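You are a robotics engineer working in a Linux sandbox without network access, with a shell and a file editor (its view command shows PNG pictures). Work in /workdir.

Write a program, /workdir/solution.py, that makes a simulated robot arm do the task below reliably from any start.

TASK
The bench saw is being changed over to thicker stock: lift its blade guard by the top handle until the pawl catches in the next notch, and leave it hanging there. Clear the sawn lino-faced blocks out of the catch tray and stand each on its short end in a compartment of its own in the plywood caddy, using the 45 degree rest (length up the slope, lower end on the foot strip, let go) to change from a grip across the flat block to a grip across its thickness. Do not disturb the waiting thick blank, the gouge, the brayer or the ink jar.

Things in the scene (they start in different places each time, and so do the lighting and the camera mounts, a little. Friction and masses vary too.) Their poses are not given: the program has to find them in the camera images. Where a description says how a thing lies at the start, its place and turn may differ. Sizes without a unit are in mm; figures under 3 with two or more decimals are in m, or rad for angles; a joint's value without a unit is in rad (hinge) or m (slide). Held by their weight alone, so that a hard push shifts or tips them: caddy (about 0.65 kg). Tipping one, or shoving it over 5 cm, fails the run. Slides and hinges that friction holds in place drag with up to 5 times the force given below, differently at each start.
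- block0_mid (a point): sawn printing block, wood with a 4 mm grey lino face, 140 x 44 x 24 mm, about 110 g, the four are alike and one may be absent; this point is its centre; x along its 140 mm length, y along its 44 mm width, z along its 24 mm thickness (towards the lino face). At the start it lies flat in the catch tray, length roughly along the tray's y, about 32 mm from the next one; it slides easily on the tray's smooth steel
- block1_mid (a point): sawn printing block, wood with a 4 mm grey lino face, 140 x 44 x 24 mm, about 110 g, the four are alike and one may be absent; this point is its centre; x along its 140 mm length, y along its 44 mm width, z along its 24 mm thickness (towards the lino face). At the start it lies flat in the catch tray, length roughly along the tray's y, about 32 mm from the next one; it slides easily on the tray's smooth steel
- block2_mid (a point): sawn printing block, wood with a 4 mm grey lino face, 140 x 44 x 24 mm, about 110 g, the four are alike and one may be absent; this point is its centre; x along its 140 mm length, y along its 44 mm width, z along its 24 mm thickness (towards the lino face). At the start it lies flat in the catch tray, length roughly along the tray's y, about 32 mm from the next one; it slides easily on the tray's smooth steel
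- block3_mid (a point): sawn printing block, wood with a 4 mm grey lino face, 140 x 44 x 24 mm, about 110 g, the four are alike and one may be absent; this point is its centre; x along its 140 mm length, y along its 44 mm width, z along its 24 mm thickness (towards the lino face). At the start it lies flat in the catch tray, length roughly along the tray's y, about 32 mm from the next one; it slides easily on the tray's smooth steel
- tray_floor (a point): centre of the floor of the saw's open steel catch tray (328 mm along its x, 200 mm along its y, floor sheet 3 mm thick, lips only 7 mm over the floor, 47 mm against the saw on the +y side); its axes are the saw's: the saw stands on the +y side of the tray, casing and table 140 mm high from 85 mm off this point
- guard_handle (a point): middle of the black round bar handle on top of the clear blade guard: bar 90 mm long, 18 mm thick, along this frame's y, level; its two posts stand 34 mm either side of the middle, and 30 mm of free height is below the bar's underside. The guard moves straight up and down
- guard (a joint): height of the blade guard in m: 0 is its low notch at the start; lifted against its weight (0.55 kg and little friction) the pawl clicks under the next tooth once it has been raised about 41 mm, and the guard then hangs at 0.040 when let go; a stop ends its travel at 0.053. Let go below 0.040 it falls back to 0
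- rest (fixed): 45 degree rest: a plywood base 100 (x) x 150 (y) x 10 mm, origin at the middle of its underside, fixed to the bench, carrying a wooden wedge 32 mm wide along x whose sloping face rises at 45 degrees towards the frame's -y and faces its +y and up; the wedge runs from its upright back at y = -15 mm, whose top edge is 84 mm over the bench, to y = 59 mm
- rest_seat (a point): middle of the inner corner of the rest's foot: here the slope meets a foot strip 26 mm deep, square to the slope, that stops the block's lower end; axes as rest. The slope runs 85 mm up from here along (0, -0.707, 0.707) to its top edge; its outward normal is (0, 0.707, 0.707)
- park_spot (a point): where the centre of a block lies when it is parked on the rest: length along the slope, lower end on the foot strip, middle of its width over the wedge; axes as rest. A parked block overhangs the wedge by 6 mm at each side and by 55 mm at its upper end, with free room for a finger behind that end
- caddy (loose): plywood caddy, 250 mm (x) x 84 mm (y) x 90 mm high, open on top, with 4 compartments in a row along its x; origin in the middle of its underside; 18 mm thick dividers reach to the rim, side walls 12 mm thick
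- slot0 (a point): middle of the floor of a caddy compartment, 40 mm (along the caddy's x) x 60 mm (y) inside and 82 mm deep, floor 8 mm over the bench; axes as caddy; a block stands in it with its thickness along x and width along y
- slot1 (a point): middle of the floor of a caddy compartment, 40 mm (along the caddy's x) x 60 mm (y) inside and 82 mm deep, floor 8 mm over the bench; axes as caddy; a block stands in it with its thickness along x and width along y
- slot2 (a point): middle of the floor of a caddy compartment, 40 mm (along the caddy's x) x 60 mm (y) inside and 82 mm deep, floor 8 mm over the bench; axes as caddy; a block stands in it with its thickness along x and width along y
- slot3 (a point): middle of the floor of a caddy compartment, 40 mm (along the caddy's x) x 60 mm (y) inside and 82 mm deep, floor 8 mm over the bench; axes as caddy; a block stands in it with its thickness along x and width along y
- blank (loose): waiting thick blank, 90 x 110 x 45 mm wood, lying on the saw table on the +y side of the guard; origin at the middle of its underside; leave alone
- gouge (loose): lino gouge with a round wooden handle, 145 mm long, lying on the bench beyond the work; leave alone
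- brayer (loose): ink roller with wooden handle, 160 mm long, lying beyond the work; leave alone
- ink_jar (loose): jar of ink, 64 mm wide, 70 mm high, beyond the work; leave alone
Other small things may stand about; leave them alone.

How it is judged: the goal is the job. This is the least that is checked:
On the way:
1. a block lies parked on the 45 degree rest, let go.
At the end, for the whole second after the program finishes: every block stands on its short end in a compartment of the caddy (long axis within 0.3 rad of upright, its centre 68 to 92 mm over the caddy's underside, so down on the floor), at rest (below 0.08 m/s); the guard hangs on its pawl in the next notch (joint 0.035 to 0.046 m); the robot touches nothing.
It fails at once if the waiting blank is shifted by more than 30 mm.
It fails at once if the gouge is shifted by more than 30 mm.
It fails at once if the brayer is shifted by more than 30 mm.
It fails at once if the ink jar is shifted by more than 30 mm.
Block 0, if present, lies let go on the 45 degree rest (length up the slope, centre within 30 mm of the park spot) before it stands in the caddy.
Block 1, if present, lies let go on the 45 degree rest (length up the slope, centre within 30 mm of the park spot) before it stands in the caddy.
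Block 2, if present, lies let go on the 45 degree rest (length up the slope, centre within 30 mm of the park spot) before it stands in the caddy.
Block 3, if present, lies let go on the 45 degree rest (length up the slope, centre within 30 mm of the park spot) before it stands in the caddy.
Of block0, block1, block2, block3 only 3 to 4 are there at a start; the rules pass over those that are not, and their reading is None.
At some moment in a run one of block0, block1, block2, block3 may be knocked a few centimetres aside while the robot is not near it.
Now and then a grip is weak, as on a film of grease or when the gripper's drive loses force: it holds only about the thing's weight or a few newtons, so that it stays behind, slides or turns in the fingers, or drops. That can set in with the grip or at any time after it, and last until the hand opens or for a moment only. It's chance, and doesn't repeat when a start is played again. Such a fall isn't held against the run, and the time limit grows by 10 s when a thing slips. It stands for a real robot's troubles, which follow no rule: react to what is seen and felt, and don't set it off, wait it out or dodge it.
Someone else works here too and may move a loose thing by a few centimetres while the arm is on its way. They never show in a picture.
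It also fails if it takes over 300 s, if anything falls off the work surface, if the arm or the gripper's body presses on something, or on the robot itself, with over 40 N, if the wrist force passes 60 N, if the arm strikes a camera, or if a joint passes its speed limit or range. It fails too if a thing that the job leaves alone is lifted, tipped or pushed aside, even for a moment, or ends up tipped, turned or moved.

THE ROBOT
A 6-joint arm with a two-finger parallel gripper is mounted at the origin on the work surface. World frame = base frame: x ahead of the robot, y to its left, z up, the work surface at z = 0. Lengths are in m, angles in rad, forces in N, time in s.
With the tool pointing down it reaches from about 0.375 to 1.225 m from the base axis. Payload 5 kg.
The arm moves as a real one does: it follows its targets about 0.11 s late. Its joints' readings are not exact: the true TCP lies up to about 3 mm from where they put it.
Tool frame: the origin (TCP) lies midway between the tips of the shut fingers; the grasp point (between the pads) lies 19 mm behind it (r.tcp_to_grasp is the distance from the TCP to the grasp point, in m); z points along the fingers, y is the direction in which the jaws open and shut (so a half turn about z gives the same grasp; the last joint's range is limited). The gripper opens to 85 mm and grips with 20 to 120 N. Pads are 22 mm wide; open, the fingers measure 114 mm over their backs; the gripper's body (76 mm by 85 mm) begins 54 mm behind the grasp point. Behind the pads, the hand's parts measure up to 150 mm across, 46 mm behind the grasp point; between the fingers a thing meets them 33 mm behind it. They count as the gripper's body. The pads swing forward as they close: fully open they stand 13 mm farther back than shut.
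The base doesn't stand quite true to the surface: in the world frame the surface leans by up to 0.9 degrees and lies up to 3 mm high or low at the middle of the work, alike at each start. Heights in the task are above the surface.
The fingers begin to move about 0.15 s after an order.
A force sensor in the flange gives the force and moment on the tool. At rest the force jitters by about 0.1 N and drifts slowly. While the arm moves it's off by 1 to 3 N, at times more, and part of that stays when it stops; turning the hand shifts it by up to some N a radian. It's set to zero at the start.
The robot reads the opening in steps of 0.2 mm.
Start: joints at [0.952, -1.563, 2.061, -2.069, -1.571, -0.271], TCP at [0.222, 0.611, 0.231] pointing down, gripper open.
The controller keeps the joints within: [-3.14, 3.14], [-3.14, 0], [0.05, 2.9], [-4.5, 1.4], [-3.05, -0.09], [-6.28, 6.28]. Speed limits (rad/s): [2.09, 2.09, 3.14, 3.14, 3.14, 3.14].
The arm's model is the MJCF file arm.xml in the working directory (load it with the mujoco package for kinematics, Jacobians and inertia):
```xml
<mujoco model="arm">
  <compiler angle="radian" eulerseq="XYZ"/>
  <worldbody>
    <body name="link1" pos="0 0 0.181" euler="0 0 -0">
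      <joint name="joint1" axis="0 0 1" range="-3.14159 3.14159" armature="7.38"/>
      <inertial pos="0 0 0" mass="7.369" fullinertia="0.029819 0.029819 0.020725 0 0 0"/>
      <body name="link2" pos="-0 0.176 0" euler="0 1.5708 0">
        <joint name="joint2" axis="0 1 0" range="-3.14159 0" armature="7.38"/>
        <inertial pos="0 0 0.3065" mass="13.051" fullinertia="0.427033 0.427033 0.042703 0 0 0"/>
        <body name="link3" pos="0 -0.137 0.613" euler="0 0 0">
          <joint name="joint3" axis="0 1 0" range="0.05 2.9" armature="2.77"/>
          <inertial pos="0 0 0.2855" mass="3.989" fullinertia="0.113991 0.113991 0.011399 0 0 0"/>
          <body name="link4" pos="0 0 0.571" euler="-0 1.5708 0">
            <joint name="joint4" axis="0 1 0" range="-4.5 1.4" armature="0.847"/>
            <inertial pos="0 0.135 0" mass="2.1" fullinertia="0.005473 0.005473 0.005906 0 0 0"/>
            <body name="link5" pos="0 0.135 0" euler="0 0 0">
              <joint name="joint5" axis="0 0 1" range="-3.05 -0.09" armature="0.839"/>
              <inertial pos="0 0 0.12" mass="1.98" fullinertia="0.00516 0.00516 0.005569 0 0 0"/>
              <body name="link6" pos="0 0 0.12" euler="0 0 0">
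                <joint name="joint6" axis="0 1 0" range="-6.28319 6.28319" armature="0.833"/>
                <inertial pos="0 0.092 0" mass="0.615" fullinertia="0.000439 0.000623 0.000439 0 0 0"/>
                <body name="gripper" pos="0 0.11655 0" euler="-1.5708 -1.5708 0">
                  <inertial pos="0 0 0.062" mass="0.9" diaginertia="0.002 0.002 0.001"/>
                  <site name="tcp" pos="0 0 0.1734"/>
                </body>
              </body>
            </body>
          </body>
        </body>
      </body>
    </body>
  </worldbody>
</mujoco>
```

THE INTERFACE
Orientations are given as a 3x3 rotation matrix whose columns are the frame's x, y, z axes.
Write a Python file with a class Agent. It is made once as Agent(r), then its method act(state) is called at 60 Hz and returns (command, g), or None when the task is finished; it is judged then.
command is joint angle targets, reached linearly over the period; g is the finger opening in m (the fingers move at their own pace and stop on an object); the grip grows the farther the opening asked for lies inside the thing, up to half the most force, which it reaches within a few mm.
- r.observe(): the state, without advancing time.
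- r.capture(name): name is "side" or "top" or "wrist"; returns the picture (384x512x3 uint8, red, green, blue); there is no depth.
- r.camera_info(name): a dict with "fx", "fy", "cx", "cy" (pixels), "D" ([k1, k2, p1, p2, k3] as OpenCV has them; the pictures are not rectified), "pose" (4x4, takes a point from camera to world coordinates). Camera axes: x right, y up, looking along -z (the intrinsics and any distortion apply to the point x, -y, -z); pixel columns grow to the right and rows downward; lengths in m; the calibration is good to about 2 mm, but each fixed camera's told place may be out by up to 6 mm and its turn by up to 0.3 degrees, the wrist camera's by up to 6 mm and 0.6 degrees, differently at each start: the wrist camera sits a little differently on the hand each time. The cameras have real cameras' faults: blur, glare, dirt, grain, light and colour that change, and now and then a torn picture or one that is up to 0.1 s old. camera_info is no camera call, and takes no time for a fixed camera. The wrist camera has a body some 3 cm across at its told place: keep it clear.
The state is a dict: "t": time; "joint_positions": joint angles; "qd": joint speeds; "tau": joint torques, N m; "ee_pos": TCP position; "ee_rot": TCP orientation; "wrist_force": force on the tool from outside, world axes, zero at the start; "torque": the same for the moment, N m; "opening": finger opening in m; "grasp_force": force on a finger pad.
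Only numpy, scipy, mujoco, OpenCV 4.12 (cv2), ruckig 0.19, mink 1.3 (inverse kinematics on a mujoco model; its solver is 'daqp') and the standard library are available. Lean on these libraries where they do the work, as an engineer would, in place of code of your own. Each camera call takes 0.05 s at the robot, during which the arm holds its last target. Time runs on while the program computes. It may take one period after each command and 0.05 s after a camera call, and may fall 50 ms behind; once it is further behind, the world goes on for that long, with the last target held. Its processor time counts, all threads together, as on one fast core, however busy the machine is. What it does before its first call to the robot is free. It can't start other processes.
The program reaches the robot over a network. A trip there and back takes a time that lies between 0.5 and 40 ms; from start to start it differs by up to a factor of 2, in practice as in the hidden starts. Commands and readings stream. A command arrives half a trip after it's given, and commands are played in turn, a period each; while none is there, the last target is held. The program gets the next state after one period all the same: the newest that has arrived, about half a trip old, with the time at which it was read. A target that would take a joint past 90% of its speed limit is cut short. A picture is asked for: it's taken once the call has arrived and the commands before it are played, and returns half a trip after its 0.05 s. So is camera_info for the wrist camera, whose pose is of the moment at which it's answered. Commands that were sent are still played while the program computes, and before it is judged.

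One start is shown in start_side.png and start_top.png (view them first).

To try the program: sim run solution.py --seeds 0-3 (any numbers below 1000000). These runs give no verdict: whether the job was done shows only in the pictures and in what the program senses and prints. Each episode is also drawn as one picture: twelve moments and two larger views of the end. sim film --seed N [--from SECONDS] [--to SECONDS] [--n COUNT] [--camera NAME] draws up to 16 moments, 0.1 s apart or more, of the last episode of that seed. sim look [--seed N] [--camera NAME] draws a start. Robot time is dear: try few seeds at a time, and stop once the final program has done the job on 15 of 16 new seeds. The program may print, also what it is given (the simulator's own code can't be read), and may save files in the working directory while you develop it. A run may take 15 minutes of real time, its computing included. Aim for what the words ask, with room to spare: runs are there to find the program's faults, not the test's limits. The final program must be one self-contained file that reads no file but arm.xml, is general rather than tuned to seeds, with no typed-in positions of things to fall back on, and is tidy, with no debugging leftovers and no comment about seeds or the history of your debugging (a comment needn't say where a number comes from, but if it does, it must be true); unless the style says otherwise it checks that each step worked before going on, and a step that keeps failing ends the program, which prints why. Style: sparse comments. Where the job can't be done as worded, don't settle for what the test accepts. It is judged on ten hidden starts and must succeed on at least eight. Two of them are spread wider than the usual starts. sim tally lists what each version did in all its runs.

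View /workdir/start_side.png

View /workdir/start_top.png

```bash
cd /workdir; ls -la; cat arm.xml | head -5; sim --help; which sim python python3; nproc; python3 -c "import cv2, mujoco, scipy; print(cv2.__version__, mujoco.__version__, scipy.__version__)"; pip list 2>/dev/null
```

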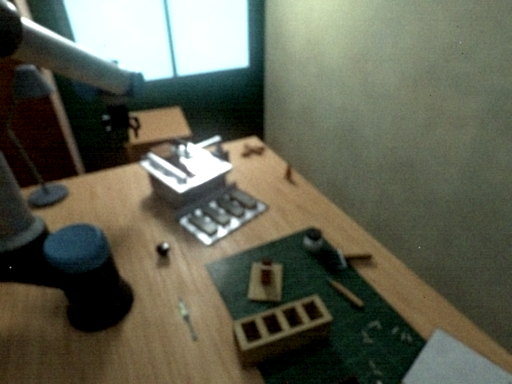

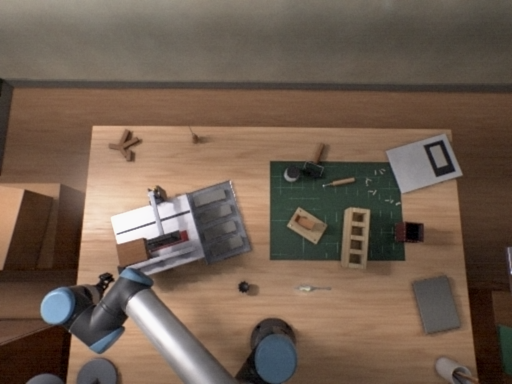

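```text
total 520
drwxr-xr-x  3 agent agent   4096 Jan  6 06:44 .
drwxr-xr-x 23 root  root    4096 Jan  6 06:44 ..
-rw-r--r--  1 agent agent   1916 Jan  1  1970 arm.xml
drwxr-xr-x  2 agent agent   4096 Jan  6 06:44 pics
-rw-r--r--  1 agent agent 273612 Jan  1  1970 start_side.png
-rw-r--r--  1 agent agent 238530 Jan  1  1970 start_top.png
<mujoco model="arm">
  <compiler angle="radian" eulerseq="XYZ"/>
  <worldbody>
    <body name="link1" pos="0 0 0.181" euler="0 0 -0">
      <joint name="joint1" axis="0 0 1" range="-3.14159 3.14159" armature="7.38"/>
usage: sim [-h] {run,look,film,tally} ...

positional arguments:
  {run,look,film,tally}

options:
  -h, --help            show this help message and exit
/bin/sim
/bin/python
/bin/python3
4
4.12.0 3.10.0 1.16.1
```

```bash
cd /workdir; sim run --help; sim look --help; sim film --help; sim tally; ls pics; for s in 0 1 2 3 4 5; do sim look --seed $s --camera top; done; sim look --seed 0 --camera wrist; sim look --seed 0
```

```text
usage: sim run [-h] [--seeds SEEDS] [--film] program

positional arguments:
  program

options:
  -h, --help     show this help message and exit
  --seeds SEEDS
  --film
usage: sim look [-h] [--seed SEED] [--camera CAMERA]

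options:
  -h, --help       show this help message and exit
  --seed SEED
  --camera CAMERA
usage: sim film [-h] [--seed SEED] [--from START] [--to STOP] [--n N]
                [--camera CAMERA]

options:
  -h, --help       show this help message and exit
  --seed SEED
  --from START
  --to STOP
  --n N
  --camera CAMERA
no runs yet
picture: /workdir/pics/look_1.png
picture: /workdir/pics/look_2.png
picture: /workdir/pics/look_3.png
picture: /workdir/pics/look_4.png
picture: /workdir/pics/look_5.png
picture: /workdir/pics/look_6.png
picture: /workdir/pics/look_7.png
picture: /workdir/pics/look_8.png
```

```bash
cd /workdir; python3 -c "
import cv2,numpy as np
ims=[cv2.imread(f'pics/look_{i}.png') for i in range(1,9)]
print([i.shape for i in ims])
cv2.imwrite('m.png',np.vstack([np.hstack(ims[0:3]),np.hstack(ims[3:6])]))
"
```

View /workdir/m.png

View /workdir/pics/look_7.png

View /workdir/pics/look_8.png

```text
[(384, 512, 3), (384, 512, 3), (384, 512, 3), (384, 512, 3), (384, 512, 3), (384, 512, 3), (384, 512, 3), (384, 512, 3)]
```

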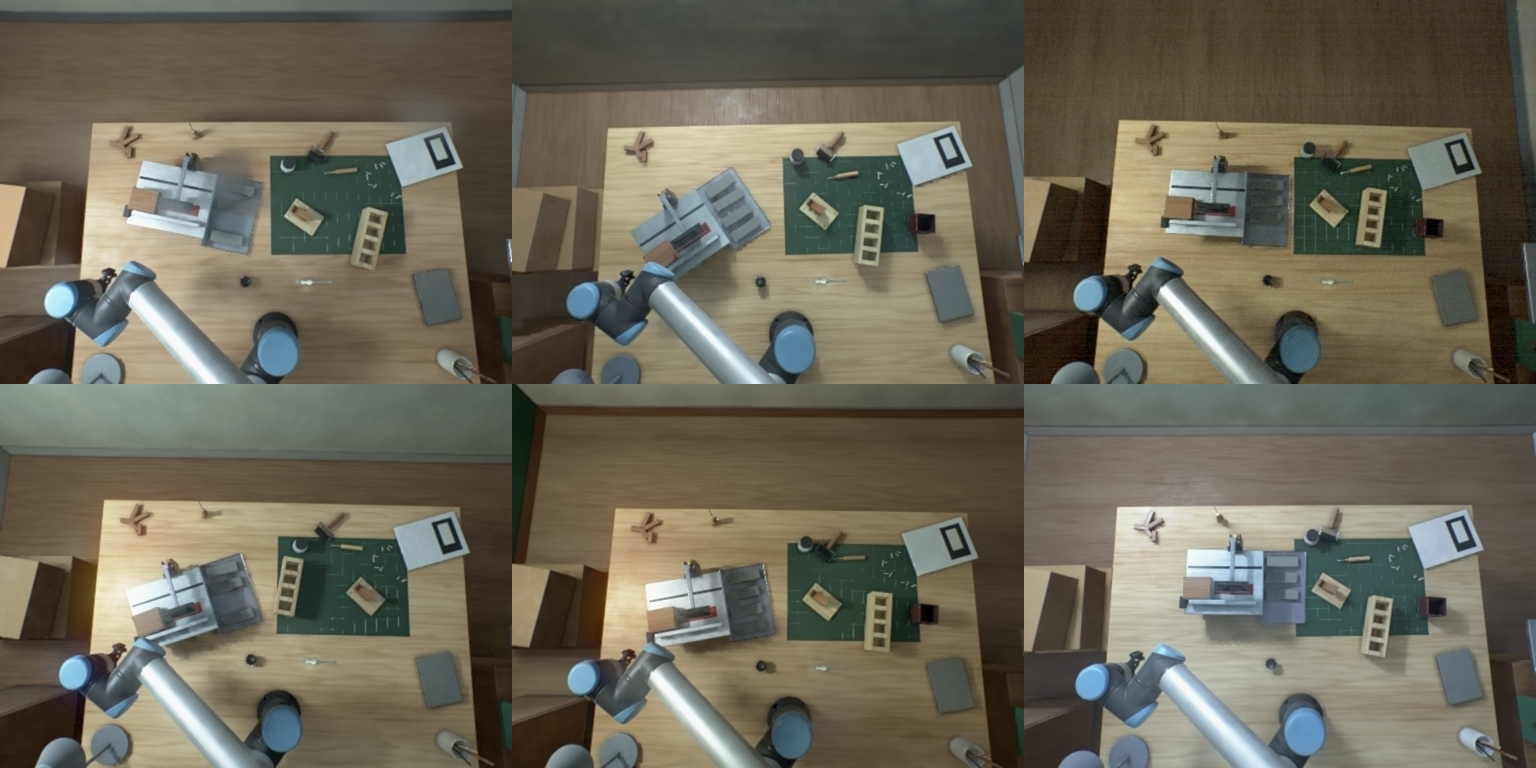

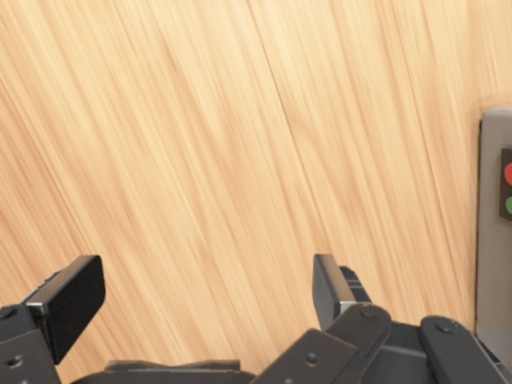

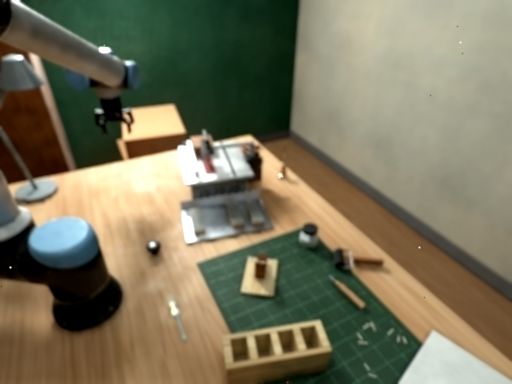

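```bash
cd /workdir; mkdir -p dev data; cat > dev/info.py <<'E'
import numpy as np, pickle, cv2
np.set_printoptions(precision=4,suppress=True)
class Agent:
    def __init__(s,r):
        s.r=r
        print([a for a in dir(r) if not a.startswith('__')], r.tcp_to_grasp)
        st=r.observe(); print(st)
        for c in ['top','side','wrist']:
            print(c,r.camera_info(c))
        T=np.eye(4);T[:3,:3]=st['ee_rot'];T[:3,3]=st['ee_pos']
        print(np.linalg.inv(T)@np.array(r.camera_info('wrist')['pose']))
    def act(s,st): return None
E
sim run dev/info.py --seeds 0-1
for s in $(seq 6 29); do sim look --seed $s --camera top >/dev/null; done; ls pics
python3 -c "
import cv2,numpy as np
ims=[cv2.imread(f'pics/look_{i}.png')[100:330,70:480] for i in range(9,33)]
cv2.imwrite('m.png',np.vstack([np.hstack(ims[i:i+4]) for i in range(0,24,4)]))
"
```

View /workdir/m.png

```text
seed 0: ran (1.32 s)
  peaks (forces smoothed over 0.04 s; joint_speed as a share of its limit): {'wrist_N': 0.04, 'joint_speed': 0.0}
  printed:
    ['PlanningError', 'camera_info', 'capture', 'observe', 'tcp_to_grasp'] 0.0187
    {'t': 0.0, 'joint_positions': array([ 0.952 , -1.5633,  2.0612, -2.0688, -1.5708, -0.271 ]), 'qd': array([ 0.0012, -0.0007, -0.0024, -0.0013, -0.002 , -0.0001]), 'tau': array([  0.3461, -42.0236, -41.4701,  -4.1849,  -0.0032,   0.026 ]), 'ee_pos': array([0.2216, 0.6111, 0.2313]), 'ee_rot': array([[ 0.3408,  0.9401,  0.0001],
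           [ 0.9401, -0.3408,  0.0001],
           [ 0.0001,  0.    , -1.    ]]), 'wrist_force': array([0., 0., 0.]), 'torque': array([-0.0001, -0.001 ,  0.0006]), 'grasp_force': 0.0, 'opening': 0.08547}
    top {'fx': 340.576, 'fy': 340.576, 'cx': 255.5, 'cy': 191.5, 'D': array([-0.05,  0.06,  0.  ,  0.  ,  0.  ]), 'pose': array([[-0.0073,  0.9848, -0.1738,  0.3522],
           [-1.    , -0.007 ,  0.0027,  0.0847],
           [ 0.0014,  0.1738,  0.9848,  1.5187],
           [ 0.    ,  0.    ,  0.    ,  1.    ]])}
    side {'fx': 338.336, 'fy': 338.336, 'cx': 255.5, 'cy': 191.5, 'D': array([-0.05,  0.06,  0.  ,  0.  ,  0.  ]), 'pose': array([[ 0.8906,  0.2457, -0.3827,  0.1377],
           [-0.4547,  0.5036, -0.7347, -0.7896],
           [ 0.0122,  0.8283,  0.5602,  0.8358],
           [ 0.    ,  0.    ,  0.    ,  1.    ]])}
    wrist {'fx': 345.92, 'fy': 345.76, 'cx': 256.3, 'cy': 191.82, 'D': array([-0.028 ,  0.0185,  0.    ,  0.    ,  0.    ]), 'pose': array([[ 0.9398,  0.3296,  0.0898,  0.2647],
           [-0.3416,  0.907 ,  0.2462,  0.666 ],
           [-0.0003, -0.2621,  0.965 ,  0.3745],
           [ 0.    ,  0.    ,  0.    ,  1.    ]])}
    [[-0.0008  0.965   0.2622  0.0664]
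     [ 1.      0.0007  0.0006  0.0219]
     [ 0.0004  0.2622 -0.965  -0.1432]
     [ 0.      0.      0.      1.    ]]
seed 1: ran (1.32 s)
  peaks (forces smoothed over 0.04 s; joint_speed as a share of its limit): {'wrist_N': 0.04, 'joint_speed': 0.0}
  printed:
    ['PlanningError', 'camera_info', 'capture', 'observe', 'tcp_to_grasp'] 0.0187
    {'t': 0.0, 'joint_positions': array([ 0.952 , -1.5633,  2.0612, -2.0688, -1.5708, -0.271 ]), 'qd': array([-0.0005,  0.0005, -0.002 , -0.0004,  0.0028,  0.002 ]), 'tau': array([  0.3601, -42.1085, -41.4381,  -4.1753,   0.0684,   0.0605]), 'ee_pos': array([0.2216, 0.6111, 0.2313]), 'ee_rot': array([[ 0.3408,  0.9401,  0.0001],
           [ 0.9401, -0.3408,  0.0001],
           [ 0.0001,  0.    , -1.    ]]), 'wrist_force': array([0., 0., 0.]), 'torque': array([0.0118, 0.0079, 0.0044]), 'grasp_force': 0.0, 'opening': 0.08547}
    top {'fx': 340.576, 'fy': 340.576, 'cx': 255.5, 'cy': 191.5, 'D': array([-0.05,  0.06,  0.  ,  0.  ,  0.  ]), 'pose': array([[-0.0199,  0.9833, -0.1807,  0.3346],
           [-0.9998, -0.0204, -0.0011,  0.0953],
           [-0.0048,  0.1806,  0.9835,  1.5396],
           [ 0.    ,  0.    ,  0.    ,  1.    ]])}
    side {'fx': 338.336, 'fy': 338.336, 'cx': 255.5, 'cy': 191.5, 'D': array([-0.05,  0.06,  0.  ,  0.  ,  0.  ]), 'pose': array([[ 0.8812,  0.2823, -0.3791,  0.1372],
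           [-0.4723,  0.4962, -0.7285, -0.7753],
           [-0.0175,  0.821 ,  0.5706,  0.8502],
           [ 0.    ,  0.    ,  0.    ,  1.    ]])}
    wrist {'fx': 345.92, 'fy': 345.76, 'cx': 256.3, 'cy': 191.82, 'D': array([-0.028 ,  0.0185,  0.    ,  0.    ,  0.    ]), 'pose': array([[ 0.9398,  0.3296,  0.0898,  0.2647],
           [-0.3416,  0.907 ,  0.2462,  0.666 ],
           [-0.0003, -0.2621,  0.965 ,  0.3745],
           [ 0.    ,  0.    ,  0.    ,  1.    ]])}
    [[-0.0008  0.965   0.2622  0.0664]
     [ 1.      0.0007  0.0006  0.0219]
     [ 0.0004  0.2622 -0.965  -0.1432]
     [ 0.      0.      0.      1.    ]]
2 run
look_1.png
look_10.png
look_11.png
look_12.png
look_13.png
look_14.png
look_15.png
look_16.png
look_17.png
look_18.png
look_19.png
look_2.png
look_20.png
look_21.png
look_22.png
look_23.png
look_24.png
look_25.png
look_26.png
look_27.png
look_28.png
look_29.png
look_3.png
look_30.png
look_31.png
look_32.png
look_4.png
look_5.png
look_6.png
look_7.png
look_8.png
look_9.png
```

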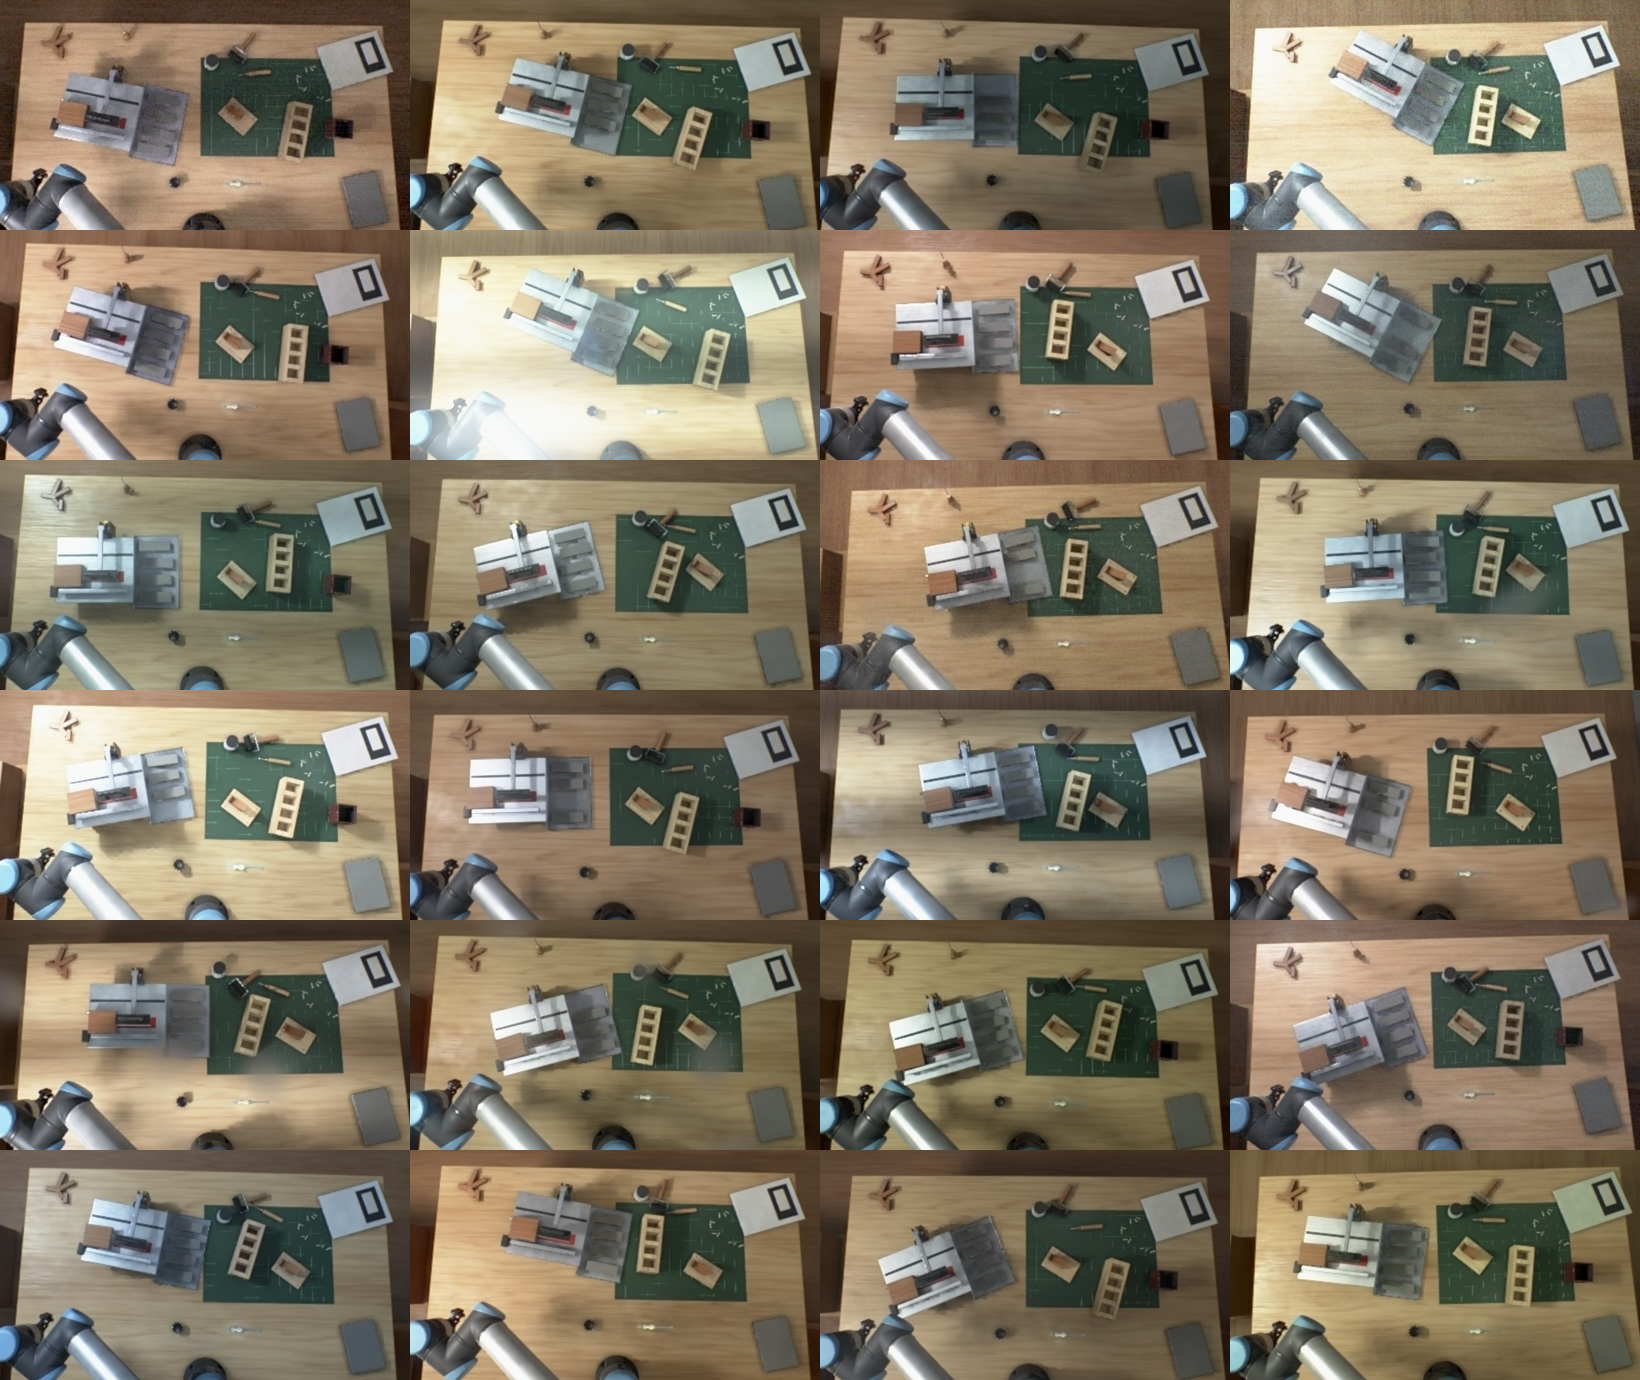

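```bash
cd /workdir; cat > dev/base.py <<'E'
import numpy as np, pickle, cv2, mujoco, mink, time
from ruckig import Ruckig, InputParameter, Trajectory
from scipy.spatial.transform import Rotation as Rot
np.set_printoptions(precision=4,suppress=True)
DT=1/60
def T_(R,p):
    T=np.eye(4);T[:3,:3]=R;T[:3,3]=p;return T
def down(yaw,tilt=0):
    x=np.array([np.cos(yaw),np.sin(yaw),0]);z=np.array([0,0,-1.])
    return np.c_[x,np.cross(z,x),z]@Rot.from_rotvec([0,tilt,0]).as_matrix()
class Arm:
    def __init__(s):
        s.m=mujoco.MjModel.from_xml_path('arm.xml');s.c=mink.Configuration(s.m)
        s.task=mink.FrameTask('tcp','site',1.0,0.5)
    def fk(s,q):
        s.c.update(q);return s.c.get_transform_frame_to_world('tcp','site').as_matrix()
    def ik(s,T,q):
        s.c.update(q);s.task.set_target(mink.SE3.from_matrix(T))
        for _ in range(30):
            v=mink.solve_ik(s.c,[s.task],1.0,'daqp',1e-6);s.c.integrate_inplace(v,1.0)
            if np.abs(v).max()<1e-3:break
        return s.c.q.copy()
class Base:
    def __init__(s,r):
        s.arm=Arm();s.r=r;s.st=r.observe();s.q=np.array(s.st['joint_positions']);s.g=0.085;s.gen=s.run();s.shots=[]
    def act(s,st):
        s.st=st
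        try: next(s.gen)
        except StopIteration: return None
        return s.q,s.g
    def wait(s,t):
        for _ in range(int(t*60)): yield
    def go(s,T,v=0.4,w=1.2,acc=2.0):
        A=s.arm.fk(s.q);d=T[:3,3]-A[:3,3];rv=Rot.from_matrix(A[:3,:3].T@T[:3,:3]).as_rotvec()
        k=max(np.linalg.norm(d)/v,np.linalg.norm(rv)/w,1e-3)
        i=InputParameter(1);i.current_position=[0];i.target_position=[1];i.max_velocity=[1/k];i.max_acceleration=[acc/k];i.max_jerk=[12/k]
        tr=Trajectory(1);Ruckig(1).calculate(i,tr)
        for t in np.arange(DT,tr.duration+DT,DT):
            u=tr.at_time(min(t,tr.duration))[0][0]
            s.q=s.arm.ik(T_(A[:3,:3]@Rot.from_rotvec(rv*u).as_matrix(),A[:3,3]+u*d),s.q);yield
    def snap(s,name='wrist',tag=''):
        im=s.r.capture(name);ci=s.r.camera_info(name);st=s.r.observe()
        s.shots.append(dict(name=name,tag=tag,im=im,ci=ci,st=st,q=s.q.copy()))
E
cat > dev/survey_body.py <<'E'
class Agent(Base):
    def run(s):
        s.snap('top');s.snap('top');s.snap('side')
        A=s.arm.fk(s.q);A[2,3]=0.42
        yield from s.go(A)
        P=[(0.55,0.42,0.42,0,0),(0.55,0.15,0.42,0,0),(0.55,-0.1,0.42,0,0),(0.55,-0.35,0.42,0,0),
           (0.55,-0.35,0.25,-1.57,0),(0.58,-0.12,0.25,-1.57,0),(0.6,0.1,0.3,-1.57,0),(0.6,0.35,0.36,-1.57,0),(0.6,0.45,0.36,-3.,0),(0.6,0.2,0.33,-3.1,0),(0.6,-0.2,0.3,-3.1,0),(0.6,-0.25,0.25,-1.57,-0.5),(0.6,0.1,0.3,-1.57,-0.5),(0.6,0.3,0.33,-0.2,-0.5)]
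        t0=time.process_time()
        for x,y,z,yaw,tilt in P:
            yield from s.go(T_(down(yaw,tilt),[x,y,z]))
            yield from s.wait(0.5)
            s.snap();print(s.st['t'],s.q,s.st['joint_positions']-s.q,s.st['wrist_force'])
        print(time.process_time()-t0)
        import os
        n=len(os.listdir('data'))
        pickle.dump(s.shots,open(f'data/survey{n}.pkl','wb'))
E
cat dev/base.py dev/survey_body.py > dev/survey.py; sim run dev/survey.py --seeds 0; ls data
cat > dev/mont.py <<'E'
import sys,pickle,cv2,numpy as np
def mont(ims,f='m.png',nc=4):
    ims=list(ims)
    while len(ims)%nc: ims.append(np.zeros_like(ims[0]))
    cv2.imwrite(f,np.vstack([np.hstack(ims[i:i+nc]) for i in range(0,len(ims),nc)])[...,::-1])
if __name__=='__main__':
    S=pickle.load(open(sys.argv[1],'rb'))
    mont([s['im'] for s in S if s['name']=='wrist'])
E
python3 dev/mont.py data/survey0.pkl
```

View /workdir/m.png

```text
seed 0: ran (32.35 s)
  peaks (forces smoothed over 0.04 s; joint_speed as a share of its limit): {'wrist_N': 1.23, 'joint_speed': 0.44}
  printed:
    3.5417 [ 0.398  -1.5953  1.7427 -1.7182 -1.5708  0.398 ] [ 0.  0. -0. -0.  0. -0.] [ 4.666  -5.1843 -0.343 ]
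    5.4667 [-0.0439 -1.8082  1.9256 -1.6881 -1.5708 -0.0439] [-0.  0. -0. -0.  0. -0.] [ 4.5157 -4.8511  0.0077]
    7.3417 [-0.4964 -1.8284  1.9404 -1.6828 -1.5708 -0.4964] [-0.  0.  0.  0. -0.  0.] [ 4.4845 -4.5687 -0.2514]
    9.2167 [-0.8369 -1.6638  1.8068 -1.7138 -1.5708 -0.8369] [ 0. -0. -0. -0. -0.  0.] [ 4.5605 -4.7947 -0.1256]
    11.775 [-0.8369 -1.5759  2.0369 -2.0319 -1.5708  0.7331] [-0.  0. -0.  0. -0. -0.] [ -0.5309 -11.8427  -0.157 ]
    13.6083 [-0.5022 -1.6804  2.1343 -2.0247 -1.5708  1.0678] [ 0. -0. -0.  0. -0. -0.] [ -0.8217 -12.6432  -0.1992]
    15.425 [-0.125  -1.6886  2.0461 -1.9283 -1.5708  1.445 ] [ 0. -0. -0. -0.  0. -0.] [ -0.7275 -12.6161   0.1226]
    17.3083 [ 0.2749 -1.5709  1.8259 -1.8258 -1.5708  1.8449] [ 0.  0. -0.  0.  0. -0.] [ -0.2845 -12.9681  -0.281 ]
    19.7417 [ 0.4094 -1.4788  1.7291 -1.8211 -1.5708  3.4094] [-0.  0. -0.  0.  0. -0.] [-7.7163 -8.2659 -0.6348]
    21.625 [ 0.043  -1.6633  1.9682 -1.8757 -1.5708  3.143 ] [-0. -0.  0.  0.  0.  0.] [-7.7438 -6.4254  0.2621]
    23.875 [-0.6005 -1.6458  2.008  -1.933  -1.5708  2.4995] [ 0. -0. -0. -0. -0. -0.] [-7.4801 -6.8991  0.6241]
    26.4417 [-0.8209 -1.4648  1.9015 -1.627  -1.2382  0.6845] [-0. -0. -0.  0.  0.  0.] [ -0.1575 -10.9231  -2.2862]
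    28.5833 [-0.3584 -1.6887  2.0703 -1.7627 -1.1053  1.1665] [-0.  0.  0. -0.  0. -0.] [ -0.3226 -11.0823  -3.5041]
    30.975 [ 0.1308 -1.396   1.6529 -1.3509 -1.4144  0.2928] [ 0. -0. -0.  0.  0. -0.] [ 3.4911 -6.5751 -2.6705]
    4.5865511130000005
seed 0 drawn, picture: /workdir/pics/film_3_0.png
1 run
survey0.pkl
```

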